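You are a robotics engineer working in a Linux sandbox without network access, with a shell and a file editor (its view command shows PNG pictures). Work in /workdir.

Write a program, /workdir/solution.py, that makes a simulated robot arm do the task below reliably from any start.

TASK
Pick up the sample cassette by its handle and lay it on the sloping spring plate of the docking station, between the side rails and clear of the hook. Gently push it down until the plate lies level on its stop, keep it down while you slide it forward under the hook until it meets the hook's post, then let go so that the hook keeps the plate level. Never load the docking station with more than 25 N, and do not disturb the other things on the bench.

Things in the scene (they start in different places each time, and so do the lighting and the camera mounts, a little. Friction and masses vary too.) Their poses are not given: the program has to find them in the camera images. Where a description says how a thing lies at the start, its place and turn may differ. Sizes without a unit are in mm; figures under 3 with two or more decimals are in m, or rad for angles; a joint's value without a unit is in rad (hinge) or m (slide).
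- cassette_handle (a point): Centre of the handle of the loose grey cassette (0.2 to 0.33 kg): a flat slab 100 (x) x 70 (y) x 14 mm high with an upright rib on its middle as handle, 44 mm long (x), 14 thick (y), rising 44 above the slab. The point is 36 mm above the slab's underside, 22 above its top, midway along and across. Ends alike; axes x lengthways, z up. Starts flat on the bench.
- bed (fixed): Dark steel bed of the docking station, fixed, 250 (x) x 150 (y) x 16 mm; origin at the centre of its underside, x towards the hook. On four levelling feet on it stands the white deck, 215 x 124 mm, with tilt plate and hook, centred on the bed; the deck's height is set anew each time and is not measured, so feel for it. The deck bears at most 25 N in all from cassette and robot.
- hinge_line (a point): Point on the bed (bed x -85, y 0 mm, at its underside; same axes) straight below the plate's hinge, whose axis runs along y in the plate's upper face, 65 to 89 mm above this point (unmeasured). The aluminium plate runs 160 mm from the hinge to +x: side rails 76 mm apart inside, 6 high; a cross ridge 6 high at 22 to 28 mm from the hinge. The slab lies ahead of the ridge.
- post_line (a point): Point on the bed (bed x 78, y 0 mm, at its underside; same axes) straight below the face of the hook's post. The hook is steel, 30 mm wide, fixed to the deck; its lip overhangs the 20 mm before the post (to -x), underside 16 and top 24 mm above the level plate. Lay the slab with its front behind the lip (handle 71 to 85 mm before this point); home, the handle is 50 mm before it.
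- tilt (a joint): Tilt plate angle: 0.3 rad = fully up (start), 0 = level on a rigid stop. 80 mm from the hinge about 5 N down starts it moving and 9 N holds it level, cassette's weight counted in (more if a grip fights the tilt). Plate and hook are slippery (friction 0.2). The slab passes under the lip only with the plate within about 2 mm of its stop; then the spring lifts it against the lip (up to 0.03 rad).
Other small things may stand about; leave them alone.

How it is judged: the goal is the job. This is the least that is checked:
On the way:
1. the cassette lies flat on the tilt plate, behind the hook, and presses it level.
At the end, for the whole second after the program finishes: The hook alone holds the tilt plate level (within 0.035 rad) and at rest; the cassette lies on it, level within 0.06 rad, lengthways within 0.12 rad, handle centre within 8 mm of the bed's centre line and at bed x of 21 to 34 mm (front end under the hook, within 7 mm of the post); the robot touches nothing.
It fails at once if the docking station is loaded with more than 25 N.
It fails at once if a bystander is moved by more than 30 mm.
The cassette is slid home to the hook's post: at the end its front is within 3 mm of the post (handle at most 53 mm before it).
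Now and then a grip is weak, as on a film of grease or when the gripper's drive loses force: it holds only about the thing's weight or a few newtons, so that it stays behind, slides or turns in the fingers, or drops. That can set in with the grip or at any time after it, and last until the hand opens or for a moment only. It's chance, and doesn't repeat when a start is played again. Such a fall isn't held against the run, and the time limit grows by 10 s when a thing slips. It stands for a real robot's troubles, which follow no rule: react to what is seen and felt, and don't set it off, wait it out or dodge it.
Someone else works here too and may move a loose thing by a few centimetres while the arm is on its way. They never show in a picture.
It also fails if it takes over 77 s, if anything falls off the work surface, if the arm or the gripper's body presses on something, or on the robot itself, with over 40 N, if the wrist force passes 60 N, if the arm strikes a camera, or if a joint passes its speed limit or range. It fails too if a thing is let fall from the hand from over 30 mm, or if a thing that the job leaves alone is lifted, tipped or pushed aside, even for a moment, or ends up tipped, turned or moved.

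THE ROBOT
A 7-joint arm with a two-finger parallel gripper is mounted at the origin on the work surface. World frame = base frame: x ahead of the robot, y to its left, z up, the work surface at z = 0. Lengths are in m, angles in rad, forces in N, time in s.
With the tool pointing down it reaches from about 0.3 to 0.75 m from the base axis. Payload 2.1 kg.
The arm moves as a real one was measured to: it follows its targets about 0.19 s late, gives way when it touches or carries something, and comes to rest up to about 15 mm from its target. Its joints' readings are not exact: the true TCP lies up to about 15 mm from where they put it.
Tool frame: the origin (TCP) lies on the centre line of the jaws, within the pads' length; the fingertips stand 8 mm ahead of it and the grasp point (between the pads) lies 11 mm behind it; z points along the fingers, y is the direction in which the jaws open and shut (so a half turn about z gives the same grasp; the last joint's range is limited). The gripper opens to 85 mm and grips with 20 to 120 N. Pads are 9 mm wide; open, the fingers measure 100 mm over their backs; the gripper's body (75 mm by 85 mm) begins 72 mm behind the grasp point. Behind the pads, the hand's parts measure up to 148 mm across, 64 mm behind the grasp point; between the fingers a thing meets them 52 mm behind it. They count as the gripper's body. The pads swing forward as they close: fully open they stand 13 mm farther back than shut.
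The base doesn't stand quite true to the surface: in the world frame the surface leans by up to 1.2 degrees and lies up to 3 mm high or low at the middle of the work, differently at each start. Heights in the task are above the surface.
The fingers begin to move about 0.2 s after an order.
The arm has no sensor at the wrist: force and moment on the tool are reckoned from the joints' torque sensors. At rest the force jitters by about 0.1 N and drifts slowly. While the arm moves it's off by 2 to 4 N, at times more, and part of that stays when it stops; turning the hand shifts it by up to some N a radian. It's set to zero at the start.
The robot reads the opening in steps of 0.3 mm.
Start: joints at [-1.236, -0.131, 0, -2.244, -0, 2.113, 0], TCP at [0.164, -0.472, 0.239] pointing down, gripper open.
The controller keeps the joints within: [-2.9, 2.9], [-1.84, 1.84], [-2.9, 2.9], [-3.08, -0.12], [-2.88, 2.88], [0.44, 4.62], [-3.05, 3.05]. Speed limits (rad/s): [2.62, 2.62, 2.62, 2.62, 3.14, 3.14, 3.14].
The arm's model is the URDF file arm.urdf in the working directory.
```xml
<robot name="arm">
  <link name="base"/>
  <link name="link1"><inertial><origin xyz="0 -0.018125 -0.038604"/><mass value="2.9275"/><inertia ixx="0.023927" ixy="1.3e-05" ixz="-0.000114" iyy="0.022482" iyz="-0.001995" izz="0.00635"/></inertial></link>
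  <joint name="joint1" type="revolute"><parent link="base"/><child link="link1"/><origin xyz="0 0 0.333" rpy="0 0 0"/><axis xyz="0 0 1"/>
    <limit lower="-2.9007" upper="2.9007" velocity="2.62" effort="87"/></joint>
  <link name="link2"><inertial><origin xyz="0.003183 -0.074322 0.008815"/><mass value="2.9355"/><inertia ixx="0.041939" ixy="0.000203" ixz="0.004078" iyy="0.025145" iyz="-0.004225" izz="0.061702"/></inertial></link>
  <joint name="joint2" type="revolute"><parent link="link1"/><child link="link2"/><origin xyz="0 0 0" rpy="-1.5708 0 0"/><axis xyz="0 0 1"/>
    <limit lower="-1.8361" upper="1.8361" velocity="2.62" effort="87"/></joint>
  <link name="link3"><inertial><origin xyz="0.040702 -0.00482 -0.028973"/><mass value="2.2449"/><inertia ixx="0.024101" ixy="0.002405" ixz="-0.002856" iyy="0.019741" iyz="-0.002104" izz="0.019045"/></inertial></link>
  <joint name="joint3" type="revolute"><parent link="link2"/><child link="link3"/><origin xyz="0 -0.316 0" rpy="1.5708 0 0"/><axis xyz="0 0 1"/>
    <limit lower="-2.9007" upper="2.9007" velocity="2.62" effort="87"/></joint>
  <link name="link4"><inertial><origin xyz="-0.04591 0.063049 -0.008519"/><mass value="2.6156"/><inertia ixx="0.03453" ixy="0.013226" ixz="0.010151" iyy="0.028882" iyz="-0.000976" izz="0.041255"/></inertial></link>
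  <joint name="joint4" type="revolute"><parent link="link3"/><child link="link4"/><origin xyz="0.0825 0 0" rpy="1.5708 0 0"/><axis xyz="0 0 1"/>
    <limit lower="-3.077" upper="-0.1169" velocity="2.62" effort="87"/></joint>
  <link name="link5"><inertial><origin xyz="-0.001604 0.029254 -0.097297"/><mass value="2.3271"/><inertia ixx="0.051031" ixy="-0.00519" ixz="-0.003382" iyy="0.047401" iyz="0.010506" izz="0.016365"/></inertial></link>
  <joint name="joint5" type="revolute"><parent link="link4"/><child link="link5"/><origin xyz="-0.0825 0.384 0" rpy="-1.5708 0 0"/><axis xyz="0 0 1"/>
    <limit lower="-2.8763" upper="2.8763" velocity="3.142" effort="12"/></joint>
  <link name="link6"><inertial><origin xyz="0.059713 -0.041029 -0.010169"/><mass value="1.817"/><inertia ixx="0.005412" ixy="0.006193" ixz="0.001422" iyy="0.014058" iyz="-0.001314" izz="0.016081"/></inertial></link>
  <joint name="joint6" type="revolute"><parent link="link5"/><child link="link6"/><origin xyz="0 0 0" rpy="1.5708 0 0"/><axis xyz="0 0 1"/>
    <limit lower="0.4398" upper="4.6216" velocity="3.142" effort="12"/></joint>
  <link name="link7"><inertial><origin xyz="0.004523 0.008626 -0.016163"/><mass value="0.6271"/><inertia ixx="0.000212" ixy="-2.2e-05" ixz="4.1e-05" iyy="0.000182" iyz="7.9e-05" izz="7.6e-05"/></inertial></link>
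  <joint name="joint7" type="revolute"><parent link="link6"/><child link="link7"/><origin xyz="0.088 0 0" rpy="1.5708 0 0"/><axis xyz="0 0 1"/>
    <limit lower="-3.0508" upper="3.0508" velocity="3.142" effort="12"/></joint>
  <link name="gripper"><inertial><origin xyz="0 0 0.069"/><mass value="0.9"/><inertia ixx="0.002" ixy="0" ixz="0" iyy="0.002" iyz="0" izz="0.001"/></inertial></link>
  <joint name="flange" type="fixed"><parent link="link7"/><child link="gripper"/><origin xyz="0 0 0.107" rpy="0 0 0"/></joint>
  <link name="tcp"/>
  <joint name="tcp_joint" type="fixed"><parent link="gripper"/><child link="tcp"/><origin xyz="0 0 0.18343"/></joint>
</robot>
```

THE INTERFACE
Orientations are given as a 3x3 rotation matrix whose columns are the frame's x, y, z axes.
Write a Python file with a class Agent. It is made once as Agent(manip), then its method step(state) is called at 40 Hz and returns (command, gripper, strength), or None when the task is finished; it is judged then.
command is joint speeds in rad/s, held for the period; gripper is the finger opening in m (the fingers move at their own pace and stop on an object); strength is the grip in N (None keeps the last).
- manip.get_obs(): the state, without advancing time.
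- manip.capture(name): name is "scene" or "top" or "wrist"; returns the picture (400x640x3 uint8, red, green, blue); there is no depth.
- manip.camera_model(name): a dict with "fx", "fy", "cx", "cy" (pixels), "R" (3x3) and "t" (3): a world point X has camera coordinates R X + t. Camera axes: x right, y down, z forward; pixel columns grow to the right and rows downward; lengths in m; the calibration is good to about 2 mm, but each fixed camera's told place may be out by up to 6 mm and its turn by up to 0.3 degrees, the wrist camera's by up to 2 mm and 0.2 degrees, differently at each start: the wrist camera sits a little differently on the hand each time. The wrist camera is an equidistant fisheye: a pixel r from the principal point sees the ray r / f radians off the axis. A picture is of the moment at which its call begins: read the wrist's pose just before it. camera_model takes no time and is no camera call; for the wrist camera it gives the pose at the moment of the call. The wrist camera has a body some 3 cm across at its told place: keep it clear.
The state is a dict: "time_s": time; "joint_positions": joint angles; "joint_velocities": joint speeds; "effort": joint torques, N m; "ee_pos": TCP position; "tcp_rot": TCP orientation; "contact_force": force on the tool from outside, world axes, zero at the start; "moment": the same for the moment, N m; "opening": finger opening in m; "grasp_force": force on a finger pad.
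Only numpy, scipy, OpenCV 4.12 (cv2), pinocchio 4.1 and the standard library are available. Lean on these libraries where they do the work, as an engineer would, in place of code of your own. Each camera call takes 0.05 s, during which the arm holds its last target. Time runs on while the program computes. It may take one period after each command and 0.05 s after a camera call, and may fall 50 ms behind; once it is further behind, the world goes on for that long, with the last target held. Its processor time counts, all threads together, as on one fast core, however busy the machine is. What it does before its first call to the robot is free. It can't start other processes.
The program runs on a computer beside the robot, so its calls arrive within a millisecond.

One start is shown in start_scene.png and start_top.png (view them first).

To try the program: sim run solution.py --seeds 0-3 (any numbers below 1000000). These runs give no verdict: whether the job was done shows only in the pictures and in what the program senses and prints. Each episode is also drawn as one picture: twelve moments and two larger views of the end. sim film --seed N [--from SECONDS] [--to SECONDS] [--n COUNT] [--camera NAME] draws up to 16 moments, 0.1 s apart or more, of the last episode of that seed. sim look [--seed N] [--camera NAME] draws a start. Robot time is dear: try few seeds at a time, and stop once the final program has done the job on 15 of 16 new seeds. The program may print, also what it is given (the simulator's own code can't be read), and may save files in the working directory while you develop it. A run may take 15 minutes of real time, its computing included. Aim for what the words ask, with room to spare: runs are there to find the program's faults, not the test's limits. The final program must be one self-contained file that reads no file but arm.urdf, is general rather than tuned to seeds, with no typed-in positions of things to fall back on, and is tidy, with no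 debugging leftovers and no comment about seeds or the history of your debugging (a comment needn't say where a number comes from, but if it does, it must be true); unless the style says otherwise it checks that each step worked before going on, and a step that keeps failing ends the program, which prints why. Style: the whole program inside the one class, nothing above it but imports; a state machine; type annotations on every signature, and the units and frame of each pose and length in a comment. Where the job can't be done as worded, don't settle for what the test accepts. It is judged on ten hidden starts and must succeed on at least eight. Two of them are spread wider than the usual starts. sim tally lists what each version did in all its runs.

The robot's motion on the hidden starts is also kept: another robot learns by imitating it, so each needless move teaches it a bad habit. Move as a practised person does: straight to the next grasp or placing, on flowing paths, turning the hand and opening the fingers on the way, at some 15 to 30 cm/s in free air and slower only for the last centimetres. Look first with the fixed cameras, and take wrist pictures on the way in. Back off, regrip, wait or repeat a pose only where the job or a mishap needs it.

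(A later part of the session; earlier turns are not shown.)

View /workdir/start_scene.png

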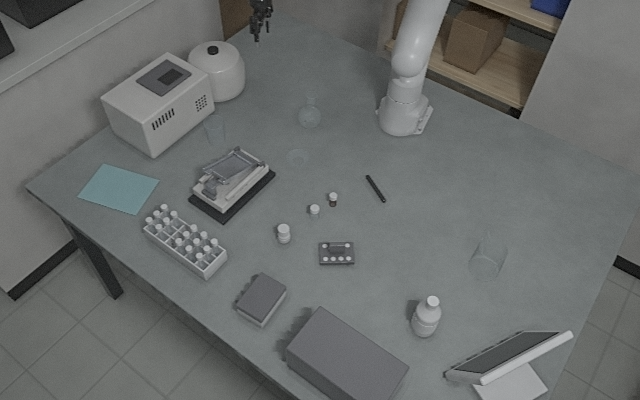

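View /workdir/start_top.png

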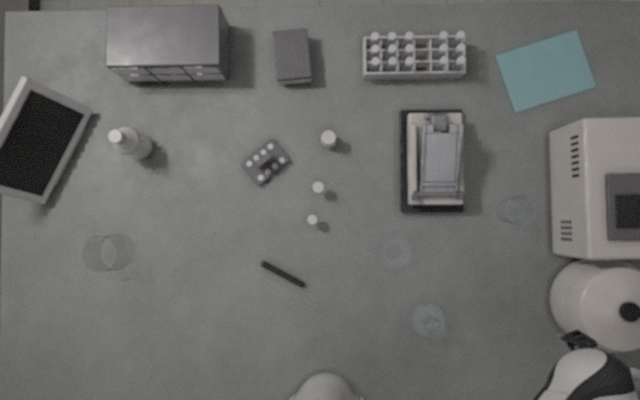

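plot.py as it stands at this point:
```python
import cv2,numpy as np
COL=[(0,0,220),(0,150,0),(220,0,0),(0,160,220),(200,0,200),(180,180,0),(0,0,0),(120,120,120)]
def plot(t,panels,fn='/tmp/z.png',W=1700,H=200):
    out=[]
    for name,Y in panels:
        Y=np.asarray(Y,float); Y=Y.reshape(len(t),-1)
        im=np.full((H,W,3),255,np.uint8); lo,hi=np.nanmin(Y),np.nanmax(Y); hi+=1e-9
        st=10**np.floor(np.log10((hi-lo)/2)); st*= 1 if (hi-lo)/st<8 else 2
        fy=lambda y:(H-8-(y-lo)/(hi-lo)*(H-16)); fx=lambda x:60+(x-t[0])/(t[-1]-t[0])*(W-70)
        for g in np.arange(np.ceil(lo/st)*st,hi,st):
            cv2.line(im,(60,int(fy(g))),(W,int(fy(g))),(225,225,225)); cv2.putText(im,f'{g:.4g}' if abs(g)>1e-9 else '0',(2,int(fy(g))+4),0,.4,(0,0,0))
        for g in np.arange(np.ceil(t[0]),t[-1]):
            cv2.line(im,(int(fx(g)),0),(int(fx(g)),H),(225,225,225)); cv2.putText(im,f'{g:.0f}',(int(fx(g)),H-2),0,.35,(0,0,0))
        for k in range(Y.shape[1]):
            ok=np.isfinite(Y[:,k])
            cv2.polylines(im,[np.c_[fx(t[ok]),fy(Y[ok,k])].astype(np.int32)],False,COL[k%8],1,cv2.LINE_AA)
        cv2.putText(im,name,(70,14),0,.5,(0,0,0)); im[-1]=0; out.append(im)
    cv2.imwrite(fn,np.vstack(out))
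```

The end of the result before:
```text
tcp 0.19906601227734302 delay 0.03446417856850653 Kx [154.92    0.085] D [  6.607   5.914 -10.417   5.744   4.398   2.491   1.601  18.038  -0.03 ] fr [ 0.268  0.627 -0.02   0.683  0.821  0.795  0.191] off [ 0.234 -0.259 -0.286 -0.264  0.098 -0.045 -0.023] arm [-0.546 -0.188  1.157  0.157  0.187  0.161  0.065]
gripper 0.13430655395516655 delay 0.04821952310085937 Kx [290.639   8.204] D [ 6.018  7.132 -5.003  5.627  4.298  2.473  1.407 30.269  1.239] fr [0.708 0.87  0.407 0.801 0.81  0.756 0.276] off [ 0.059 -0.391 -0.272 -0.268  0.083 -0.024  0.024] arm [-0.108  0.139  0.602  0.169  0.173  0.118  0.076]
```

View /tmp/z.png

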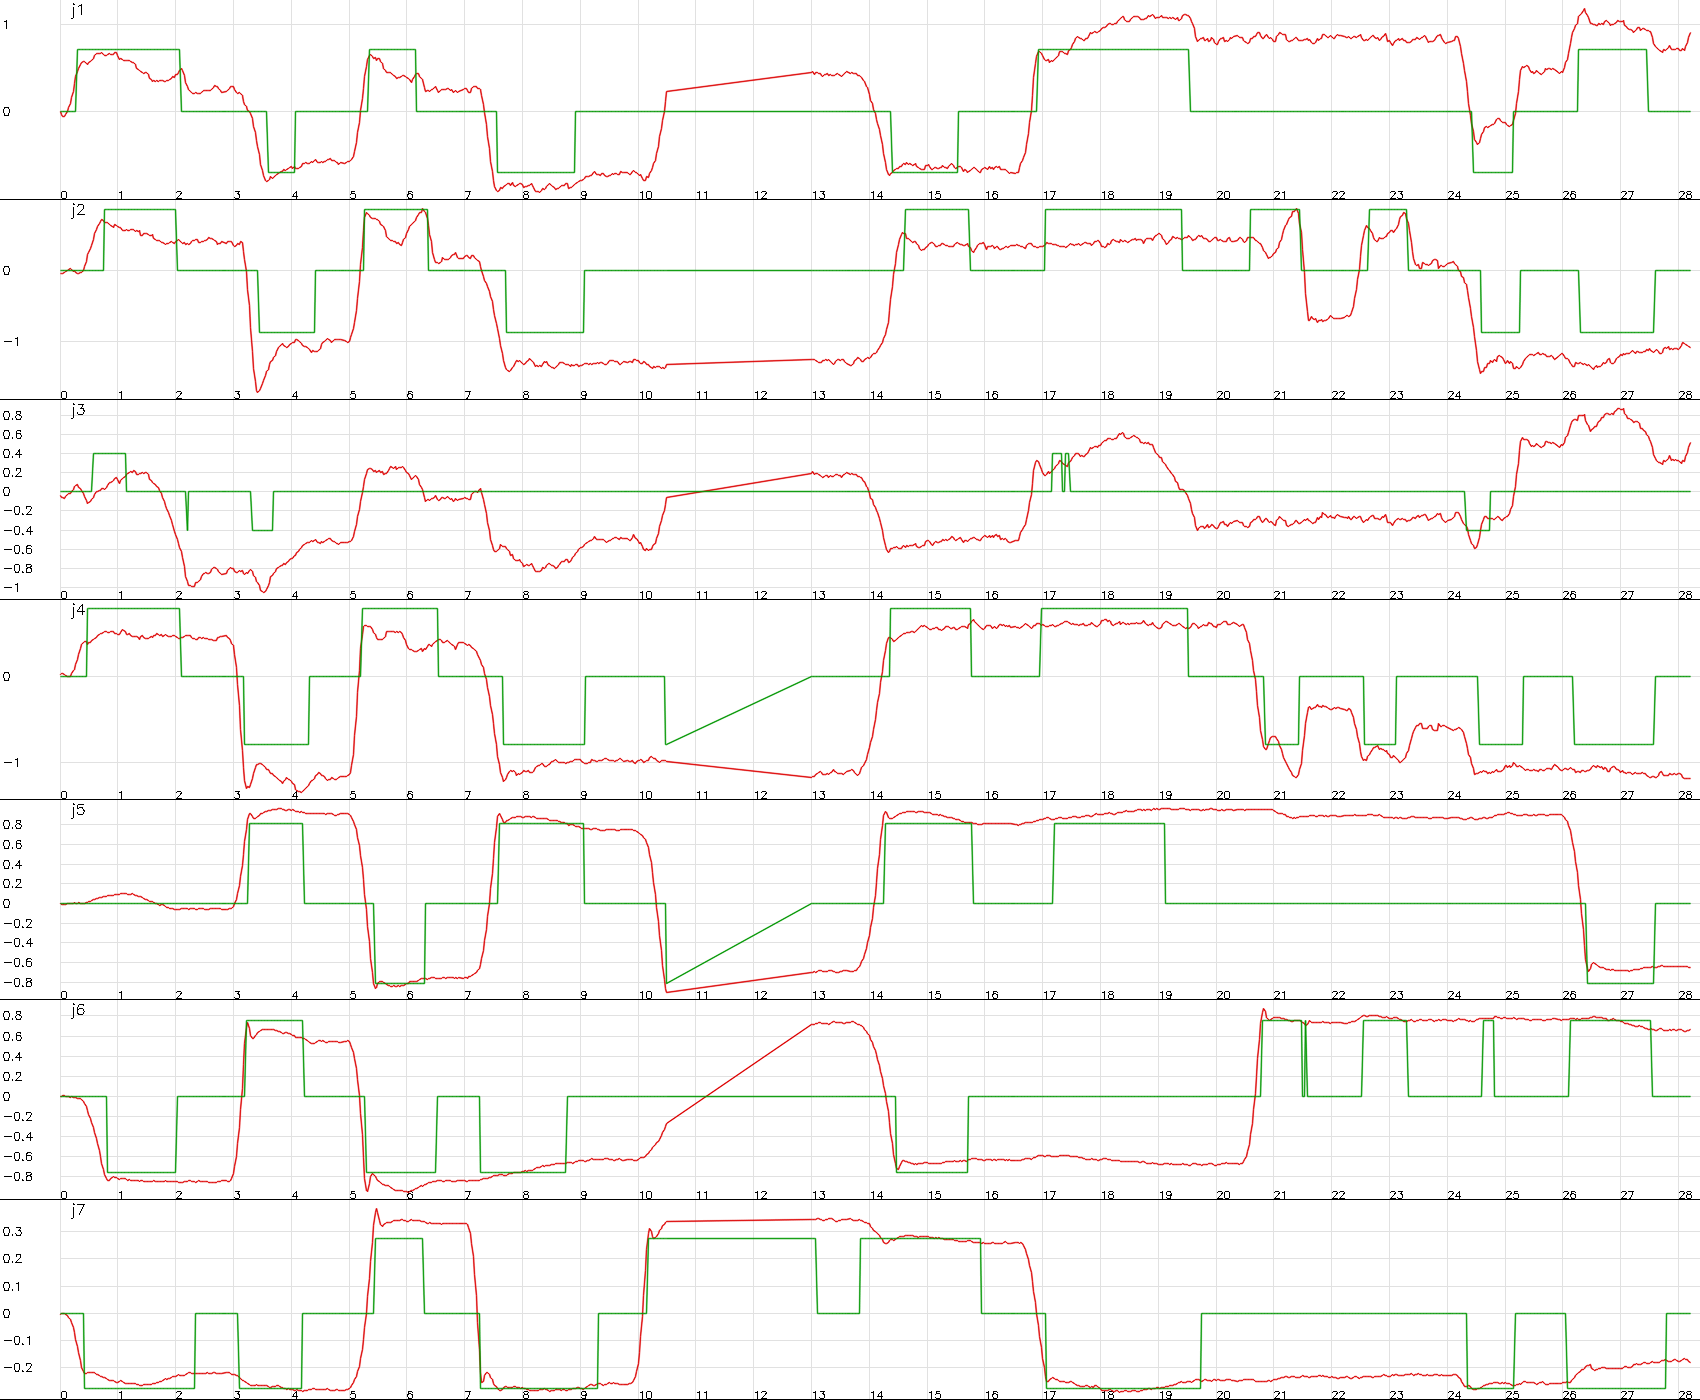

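```bash
cd /workdir; cat > surro.py <<'E'
import numpy as np,pinocchio as pin
m=pin.buildModelFromUrdf('arm.urdf');d=m.createData();FL=m.getFrameId('gripper');TCP=m.getFrameId('tcp')
Kq=np.array([40,30,50,25,35,25,10.]);Dq=np.array([4,6,5,5,3,2,1.])
class Arm:
    h=0.00625
    def __init__(s,q,p):
        s.q=q.copy();s.v=np.zeros(7);s.p=p;s.f=np.zeros(7);s.hist=[q.copy()]*40;s.qt=q.copy()
    def tick(s,vel,ext=None,n=4):
        p=s.p
        for _ in range(n):
            s.qt=s.qt+vel*s.h; s.hist.append(s.qt); s.hist.pop(0)
            k=p[0]/s.h;i=int(k);qt=s.hist[-1-i]*(1-k+i)+s.hist[-2-i]*(k-i)
            J=pin.computeFrameJacobian(m,d,s.q,FL,pin.LOCAL_WORLD_ALIGNED)
            A=J[:3].T@J[:3];B=J[3:].T@J[3:]
            K=np.diag(Kq)+p[1]*A+p[2]*B; D=np.diag(p[3:10])+p[10]*A+p[11]*B
            M=pin.crba(m,d,s.q)+np.diag(p[26:33])
            tau=K@(qt-s.q)-p[19:26]
            if ext is not None: tau=tau+ext(s.q,s.v)
            W=np.linalg.inv(M+s.h*D); v=W@(M@s.v+s.h*(tau+s.f)); W=W*s.h
            for _ in range(3):
                for j in range(7):
                    fn=min(p[12+j],max(-p[12+j],s.f[j]-v[j]/W[j,j])); v=v+W[:,j]*(fn-s.f[j]); s.f[j]=fn
            s.v=v;s.q=s.q+s.h*v
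E
cat > ident2.py <<'E'
import os;os.environ['OMP_NUM_THREADS']='1';os.environ['OPENBLAS_NUM_THREADS']='1'
import pickle,numpy as np
from surro import *
from plot import plot
from scipy.optimize import least_squares
from multiprocessing import Pool
np.set_printoptions(precision=3,suppress=True,linewidth=150)
log,pics=pickle.load(open('data/p1.pkl','rb'))
g=lambda k:np.array([l[0][k] for l in log]); qt=np.array([l[1] for l in log]); t=g('time_s');q=g('joint_positions')
ok=~((t>10.5)&(t<13.5))
def sim(p):
    a=Arm(q[0],p);out=[a.q]
    for i in range(len(t)-1):
        a.tick((qt[i+1]-qt[i])*40)
        if t[i+1]-t[i]>0.04: a.tick(np.zeros(7),n=8)
        out.append(a.q)
    return np.array(out)
p0=np.r_[0.03,400,15,Dq+.5,37,2,1,1.1,.8,1,.85,.85,.33,np.zeros(7),np.ones(7)*.15]
sc=np.abs(p0)+np.r_[0,0,0,np.zeros(16),np.ones(7)*.5,np.ones(7)*.1]
def res(p): return np.r_[(sim(p)-q)[ok].ravel(),0.01*(p-p0)/sc]
def jac(p):
    r=P.map(res,[p]+[p+0.01*sc*e for e in np.eye(len(p))]); return (np.array(r[1:])-r[0]).T/(0.01*sc)
P=Pool(4)
print(np.std(res(p0)))
r=least_squares(res,p0,jac,x_scale=sc,max_nfev=8,bounds=(np.r_[np.zeros(19),-np.ones(7)*5,np.zeros(7)],np.inf));p=r.x
print(np.std(res(p)),'delay',p[0],'Kx',p[1:3],'D',p[3:12],'fr',p[12:19],'off',p[19:26],'arm',p[26:])
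np.save('data/arm.npy',p);S=sim(p)
plot(t[ok],[(f'j{j+1}',np.c_[(qt-q)[:,j],(qt-S)[:,j]][ok]) for j in range(7)])
E
time python3 ident2.py
```

View /tmp/z.png

```text
0.008720888899853946
0.0012872411225477978 delay 0.06052046239141115 Kx [412.191  15.466] D [ 6.298  7.69   7.732  5.991  4.131  2.089  1.335 41.177  2.258] fr [0.875 1.105 0.759 0.728 0.878 0.841 0.341] off [ 0.012 -0.499 -0.055 -0.359  0.11  -0.019  0.056] arm [0.251 0.138 0.094 0.208 0.139 0.079 0.075]

real	0m21.817s
user	1m11.944s
sys	0m0.144s
```

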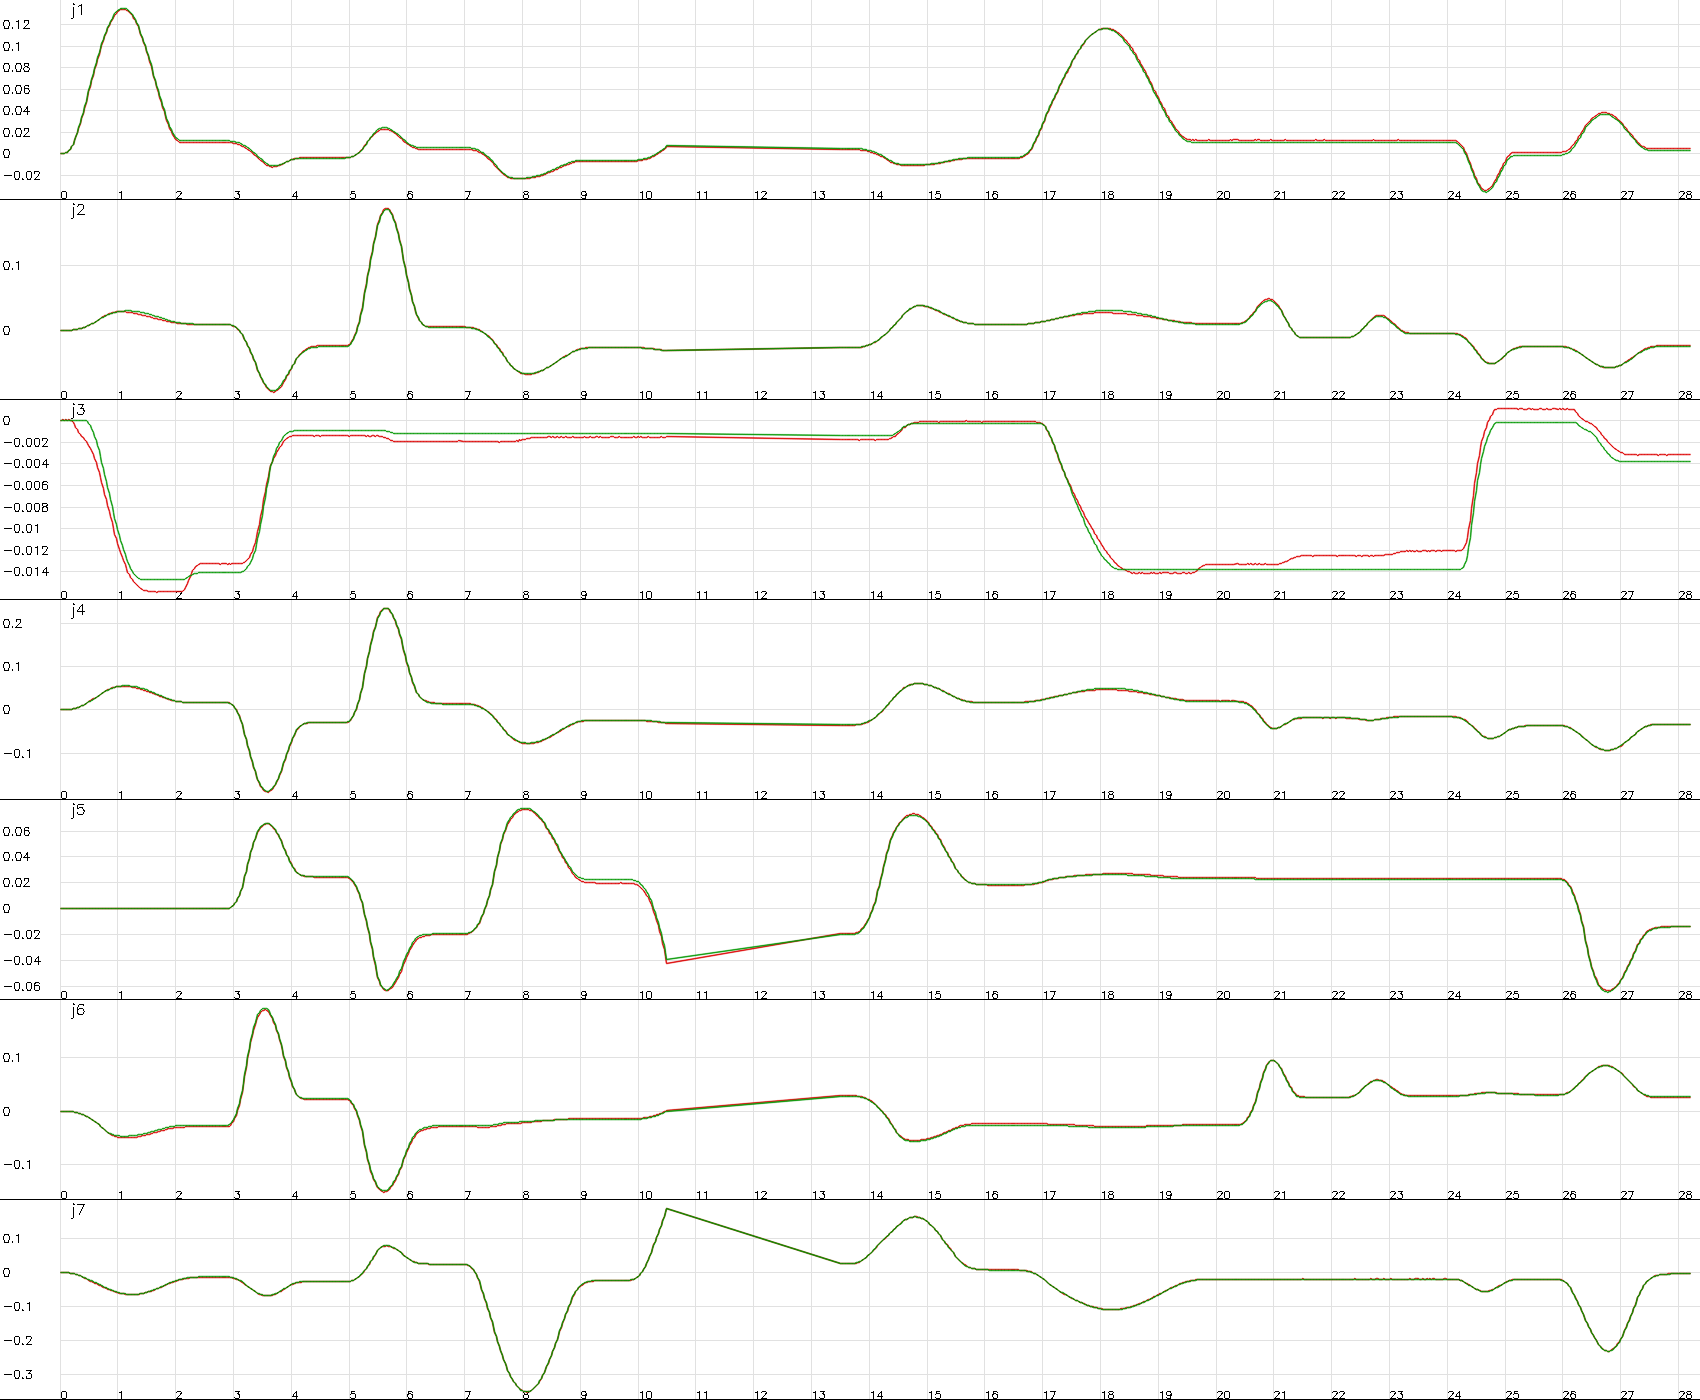

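```bash
cd /workdir; python3 -c "
import pickle,cv2,numpy as np
log,pics=pickle.load(open('data/p1.pkl','rb'))
ims=[p[2][...,::-1] for p in pics]
z=lambda i,x,y,w,h,f:cv2.resize(ims[i][y:y+h,x:x+w],None,fx=f,fy=f,interpolation=cv2.INTER_CUBIC)
cv2.imwrite('/tmp/z.png',np.hstack([z(1,230,30,170,245,5),z(2,230,0,170,245,5)]))
cv2.imwrite('/tmp/z2.png',np.vstack([np.hstack([z(3,195,20,280,220,4),z(9,260,20,140,220,4)]),np.hstack([z(4,190,30,280,220,4),z(5,260,50,140,220,4)])]))"
```

View /tmp/z.png

View /tmp/z2.png

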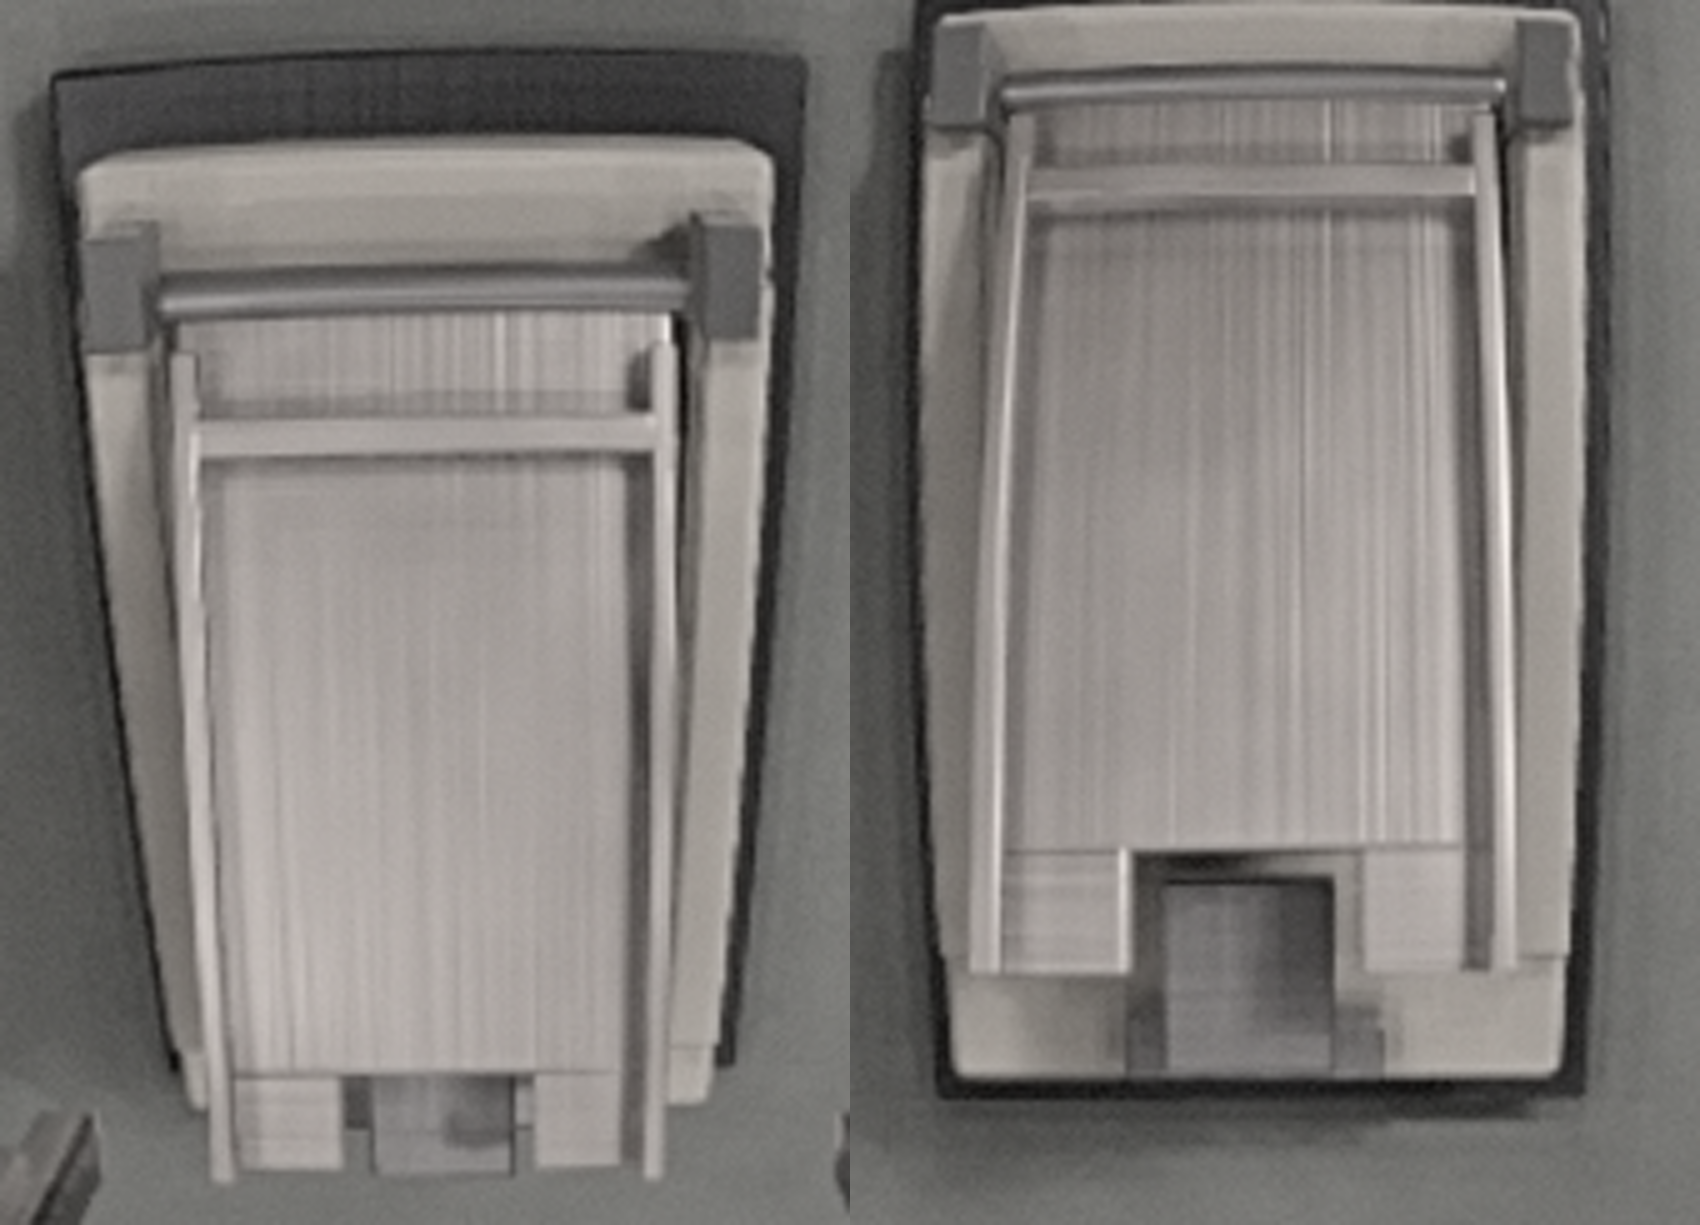

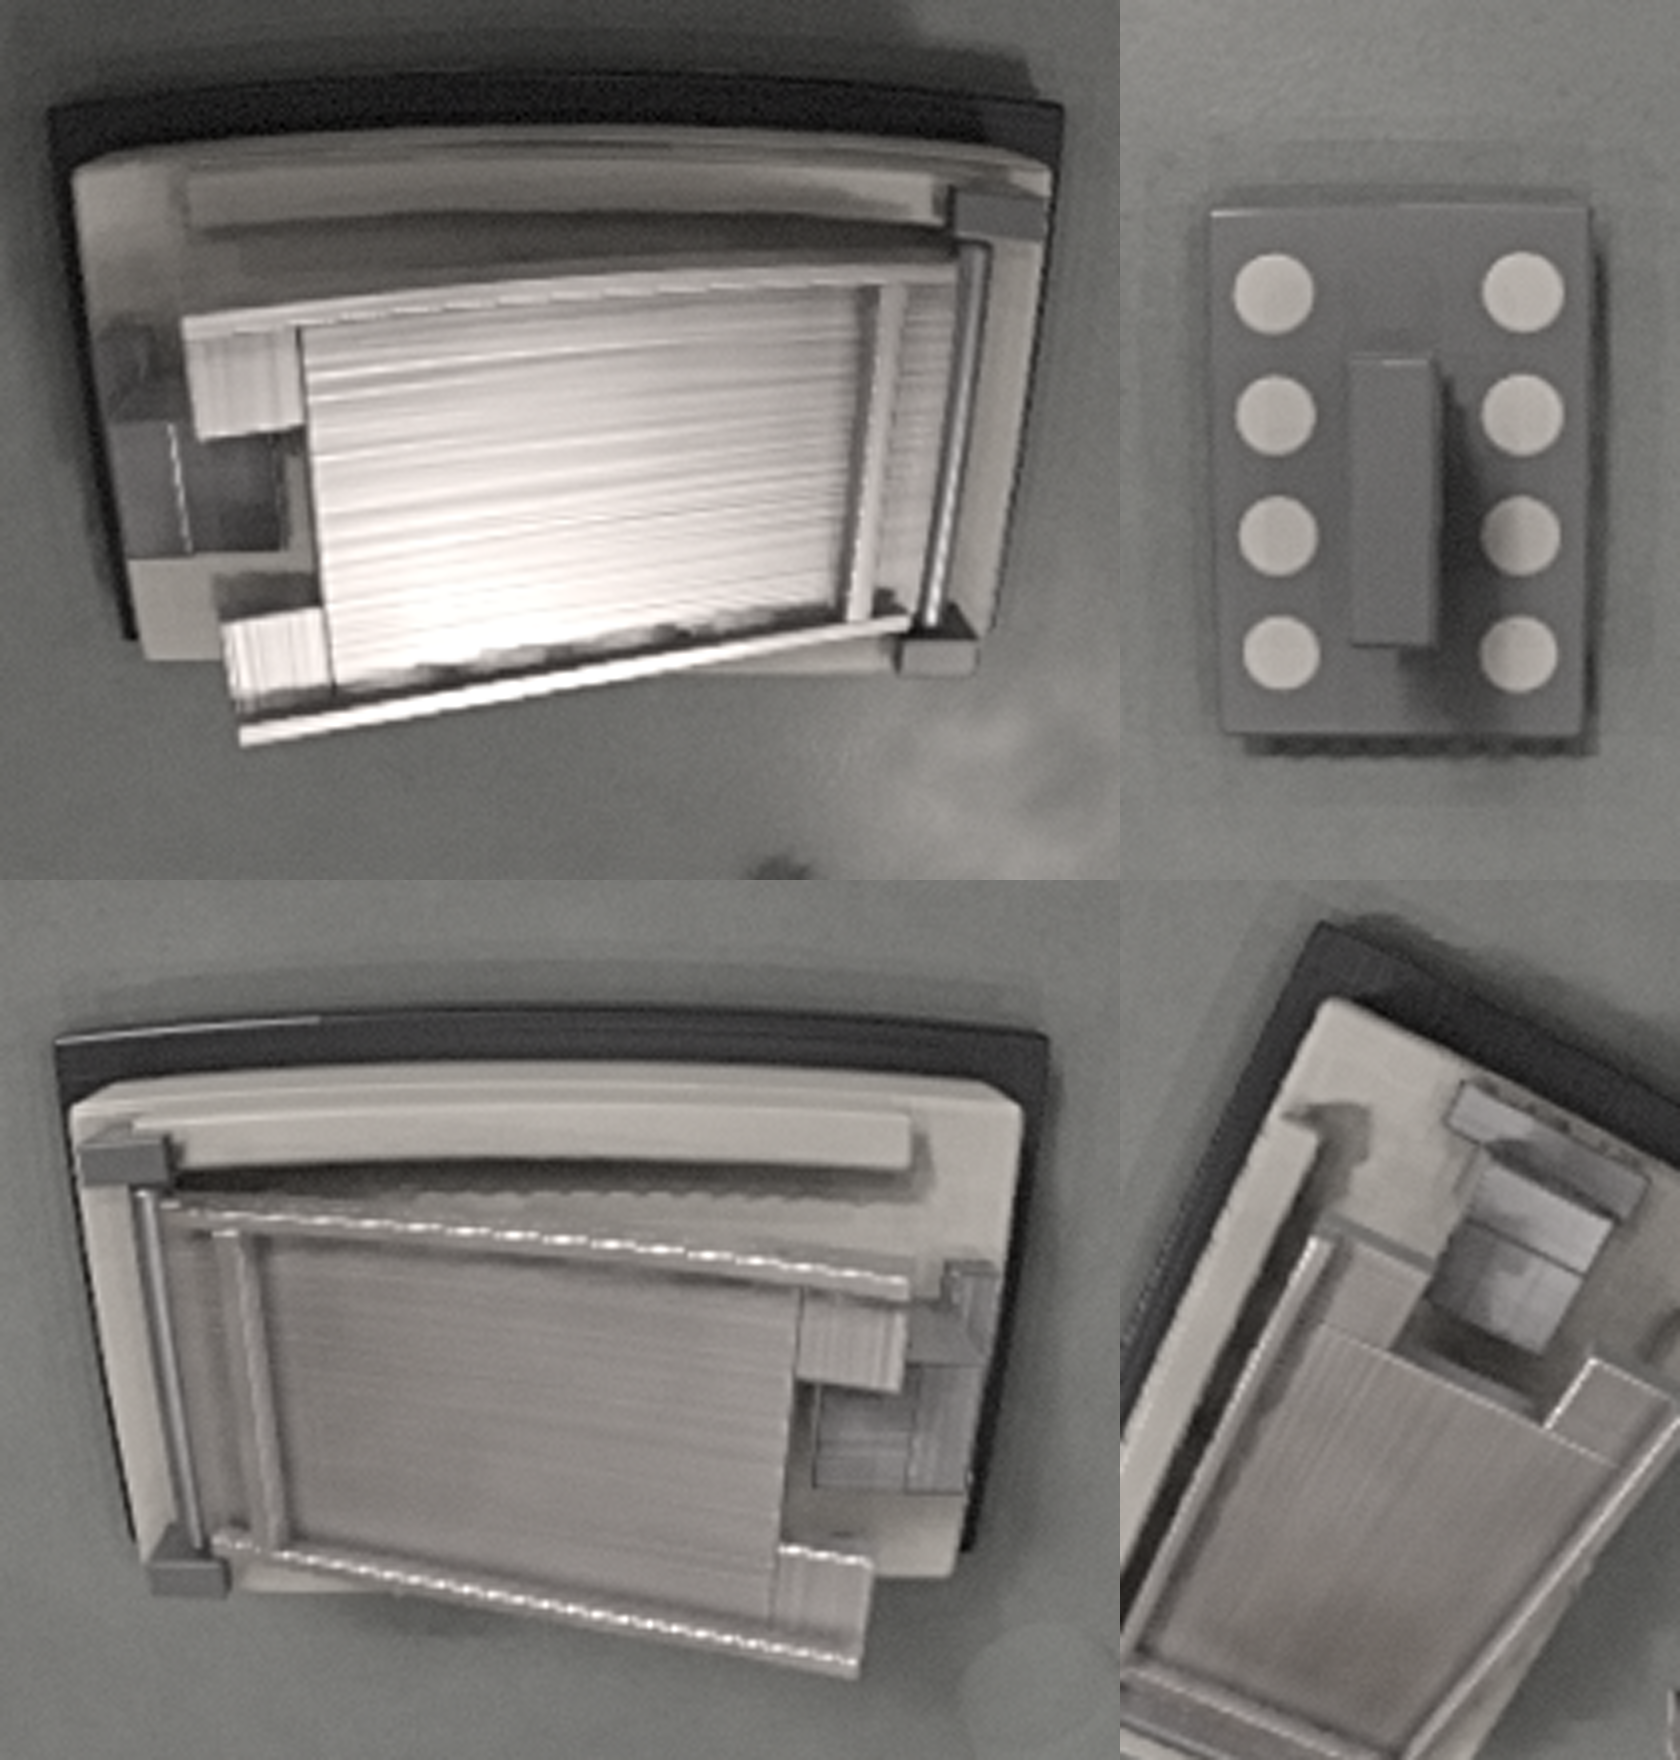

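```bash
cd /workdir; cat > ba.py <<'E'
import pickle,numpy as np,cv2
from scipy.optimize import least_squares
from scipy.spatial.transform import Rotation as Rot
np.set_printoptions(precision=2,suppress=True,linewidth=150)
log,pics=pickle.load(open('data/p1.pkl','rb'))
def proj(c,X):
    r=np.hypot(X[:,0],X[:,1]); k=c['fx']*np.arctan2(r,X[:,2])/r
    return np.c_[c['cx']+k*X[:,0],c['cy']+k*X[:,1]]
names=dict(h=77,bx0=-95,bx1=-75,by0=50,by1=60,bz=8,ro=42,ny=19,nx=140,tilt=.3,L=160)
def pt(n,s,P):
    h=P['h'];c,sn=np.cos(P['tilt']),np.sin(P['tilt'])
    pl=lambda a,y,z:[-85+a*c-z*sn,y*s,h+a*sn+z*c]
    return {'bro':[P['bx0'],s*P['by1'],h+P['bz']],'bri':[P['bx0'],s*P['by0'],h+P['bz']],'bfo':[P['bx1'],s*P['by1'],h+P['bz']],'bfi':[P['bx1'],s*P['by0'],h+P['bz']],
    'ro':pl(P['L'],P['ro'],6),'ri':pl(P['L'],38,6),'rid':pl(28,38,6),'nr':pl(P['nx'],P['ny'],0),'nf':pl(P['L'],P['ny'],0),'bedf':[125,75*s,16],'bedr':[-125,75*s,16],'lip':[58,15*s,h+24],'post':[78,15*s,h+24]}[n]
O={1:((230,30),5,(0,0),"bro-82,238 bri-140,234 bfi-146,350 bfo-87,353 bri+706,226 bro+761,228 bfo+757,341 bfi+703,339 ro-212,1181 ri-235,1181 ri+643,1178 ro+663,1178 rid-203,459 rid+652,451 nr-342,1076 nr+533,1073 nf-345,1171 nf+535,1168 bedf+734,1066 bedf-170,1072 bedr-52,78 bedr+806,62"),
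2:((230,0),5,(850,0),"bfi-981,126 bfo-930,128 bri-977,28 bro-930,32 bfi+1524,126 bfo+1571,128 bri+1527,22 bro+1572,26 ro-972,973 ri-998,973 ri+1492,968 ro+1515,968 nr-1128,851 nr+1364,850 nf-1130,973 nf+1367,971 lip-1167,884 lip+1334,880 bedf-938,1096 bedf+1586,1096"),
3:((195,20),4,(0,0),"bedf-48,118 bedr-1063,108 bro-1040,208 bri-1037,241 bfi-955,232 bfo-958,198 bri+978,640 bro+975,673 bfo+900,675 bfi+903,641 ro-181,318 ri-185,338 ri+239,728 ro+241,746 nf-198,441 nf+221,622 nr-303,427 nr+322,606 lip+279,549 post-174,424 post+190,553 bedf+124,638"),
4:((190,30),4,(0,880),"bedr+55,1047 bedf+1048,1040 bro+80,1153 bri+84,1186 bfi+166,1182 bfo+163,1147 bri-150,1561 bro-155,1594 bfo-226,1597 bfi-222,1563 ro+908,1280 ri+907,1299 ri-858,1661 ro-857,1678 nf+902,1391 nf-872,1557 nr+795,1381 nr-778,1545 lip-813,1484 post-905,1490 post+914,1362 bedf-972,1550")}
import re
obs={i:[(m[1],1 if m[2]=='+' else -1,np.array(o)+(np.array([int(m[3]),int(m[4])])-off+.5)/f-.5) for m in re.finditer(r'([a-z]+)([+-])(\d+),(\d+)',s)] for i,(o,f,off,s) in O.items()}
Rd=Rot.from_euler('z',-.24).as_matrix();td=np.array([475.6,-250,0])
x0=list(names.values())
for i in obs:
    c=pics[i][1]; x0+=list(Rot.from_matrix(c['R']@Rd).as_rotvec())+list(c['R']@td+1e3*c['t'])
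n=len(names)
def res(x):
    P=dict(zip(names,x));out=[]
    for k,i in enumerate(obs):
        p=x[n+6*k:n+6*k+6];X=np.array([pt(a,s,P) for a,s,_ in obs[i]],float)
        out.append((proj(pics[i][1],Rot.from_rotvec(p[:3]).apply(X)+p[3:])-[o[2] for o in obs[i]]).ravel())
    return np.concatenate(out)
r=least_squares(res,x0,loss='soft_l1',f_scale=.5);print({k:round(v,3) for k,v in zip(names,r.x.tolist())},np.std(res(r.x)))
poses={}
for k,i in enumerate(obs):
    p=r.x[n+6*k:n+6*k+6];c=pics[i][1];R=Rot.from_rotvec(p[:3]).as_matrix();poses[i]=(R,p[3:])
    print(i,c['R'].T@(p[3:]-1e3*c['t']),Rot.from_matrix(c['R'].T@R).as_euler('ZYX',degrees=True))
pickle.dump((poses,dict(zip(names,r.x))),open('data/ba.pkl','wb'))
E
python3 ba.py
```

```text
{'h': 66.289, 'bx0': -97.865, 'bx1': -78.47, 'by0': 47.84, 'by1': 56.716, 'bz': 5.269, 'ro': 42.07, 'ny': 18.1, 'nx': 140.246, 'tilt': 0.314, 'L': 159.519} 0.6217713830817054
1 [ 476.3  -259.42    3.72] [-13.37  -0.76  -0.68]
2 [ 474.49 -262.83    1.77] [-13.35  -0.35  -1.  ]
3 [ 472.78 -258.72    2.  ] [-13.44  -0.12  -0.35]
4 [ 473.45 -261.31    3.24] [-13.11  -0.14  -0.92]
```

```bash
cd /workdir; cat >> ba.py <<'E'
def ray(i,u,v):
    o,f,off,_=O[i];uv=np.array(o)+(np.array([u,v])-off+.5)/f-.5;c=pics[i][1]
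    d=(uv-[c['cx'],c['cy']])/c['fx'];r=np.hypot(*d);d=np.r_[d/r*np.sin(r),np.cos(r)];R,t=poses[i];return -R.T@t,R.T@d
def hit(n,i,u,v,ax,val):
    o,d=ray(i,u,v);print(n,i,o+d*(val-o[ax])/d[ax])
def tri(n,*L):
    A=0;b=0
    for i,u,v,s in L:
        o,d=ray(i,u,v);o=o*[1,s,1];d=d*[1,s,1];P=np.eye(3)-np.outer(d,d);A=A+P;b=b+P@o
    print(n,np.linalg.solve(A,b))
for i in O: print('cam',ray(i,1,1)[0])
hit('deck top',4,900,1575,1,-62);hit('deck top',3,180,659,1,62);hit('deck top',3,860,672,1,62);hit('deck front',2,1250,1078,0,107.5);hit('deck front',1,700,1104,0,107.5)
hit('deck rear',4,100,1340,0,-107.5);hit('deck front',4,1005,1250,0,107.5);hit('deck front',3,105,400,0,107.5);hit('deck rear',3,1028,400,0,-107.5)
hit('deck bot',4,550,1061,1,62);hit('deck bot',3,560,128,1,-62);hit('deck side',2,1563,1000,1,62);hit('deck side',2,948,1000,1,-62)
tri('curb fo',(4,910,1116,1),(2,1568,955,1),(2,941,957,-1),(1,718,1046,1),(1,180,1050,-1),(3,190,182,-1))
tri('curb fi',(4,909,1166,1),(3,197,230,-1))
E
python3 ba.py | tail -20
```

```text
4 [ 473.45 -261.31    3.24] [-13.11  -0.14  -0.92]
cam [-134.9     8.68  331.65]
cam [  0.4    6.96 348.77]
cam [  8.25 -87.4  318.3 ]
cam [  8.92 107.44 320.4 ]
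deck top 4 [ 92.81 -62.    50.57]
deck top 3 [97.72 62.   50.61]
deck top 3 [-72.3  62.   61.2]
deck front 2 [107.5   -1.27  50.94]
deck front 1 [107.5   60.55  50.98]
deck rear 4 [-107.5     5.41   53.7 ]
deck front 4 [107.5   27.46  50.6 ]
deck front 3 [107.5   -6.64  47.67]
deck rear 3 [-107.5    -7.42   54.86]
deck bot 4 [ 0.94 62.   14.89]
deck bot 3 [  0.3  -62.    21.75]
deck side 2 [90.43 62.   53.44]
deck side 2 [ 89.36 -62.    54.6 ]
curb fo [76.96 59.64 66.67]
curb fi [82.83 44.57 43.99]
```

```bash
cd /workdir; cat > dots.py <<'E'
import pickle,numpy as np,cv2
from scipy.optimize import least_squares
from scipy.spatial.transform import Rotation as Rot
np.set_printoptions(precision=2,suppress=True,linewidth=150)
log,pics=pickle.load(open('data/p1.pkl','rb'))
def proj(c,X):
    r=np.hypot(X[:,0],X[:,1]); k=c['fx']*np.arctan2(r,X[:,2])/r
    return np.c_[c['cx']+k*X[:,0],c['cy']+k*X[:,1]]
def bp(c,uv,z):
    d=(uv-[c['cx'],c['cy']])/c['fx'];r=np.hypot(*d.T)[:,None];d=np.c_[d/r*np.sin(r),np.cos(r)]@c['R'];o=-c['R'].T@c['t'];return o+d*(z-o[2])/d[:,2:]
for i in [6,7,8,9]:
    c=pics[i][1];g=cv2.cvtColor(pics[i][2],cv2.COLOR_RGB2GRAY)
    n,l,st,ce=cv2.connectedComponentsWithStats((g>128).astype(np.uint8))
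    ce=ce[(st[:,4]>50)&(st[:,4]<500)&(abs(ce[:,0]-325)<50)&(abs(st[:,2]-st[:,3])<5)]
    W=bp(c,ce,.014)*1e3
    if i==9:
        K=bp(c,np.array([260,20])+(np.array([[1211,213],[1589,208],[1581,733],[1224,733],[1234,293],[1313,293]])-[1120,0]+.5)/4-.5,.014)*1e3
    m=W.mean(0);u,s,v=np.linalg.svd((W-m)[:,:2]);print(i,m,((W-m)[:,:2]@v.T).T)
print((K-m)[:,:2]@v.T)
E
python3 dots.py
```

```text
6 [552.94 307.65  14.  ] [[-36.96 -31.54 -14.03  -8.54   8.8   13.88  31.34  37.05]
 [ 19.38 -26.23  22.04 -23.76  24.6  -22.78  27.19 -20.44]]
7 [550.28 320.44  14.  ] [[ 94.01  18.72  26.4   -4.06   3.34 -27.1  -19.28 -49.92 -42.11]
 [ -2.27  29.39 -16.5   25.58 -20.39  21.66 -25.5   17.72 -29.69]]
8 [550.34 309.    14.  ] [[-37.52 -32.55 -14.2   -9.12   9.05  14.26  32.23  37.85]
 [ 20.05 -26.56  22.45 -24.15  24.9  -23.14  27.19 -20.74]]
9 [544.71 312.42  14.  ] [[-29.36 -37.21  -6.45 -14.37  16.44  39.3   31.65]
 [ 25.53 -20.5   21.52 -24.55  17.6   13.57 -33.16]]
[[-42.92  39.55]
 [-55.55 -29.9 ]
 [ 45.55 -47.92]
 [ 57.65  22.6 ]
 [-28.29  32.79]
 [-30.41  18.08]]
```

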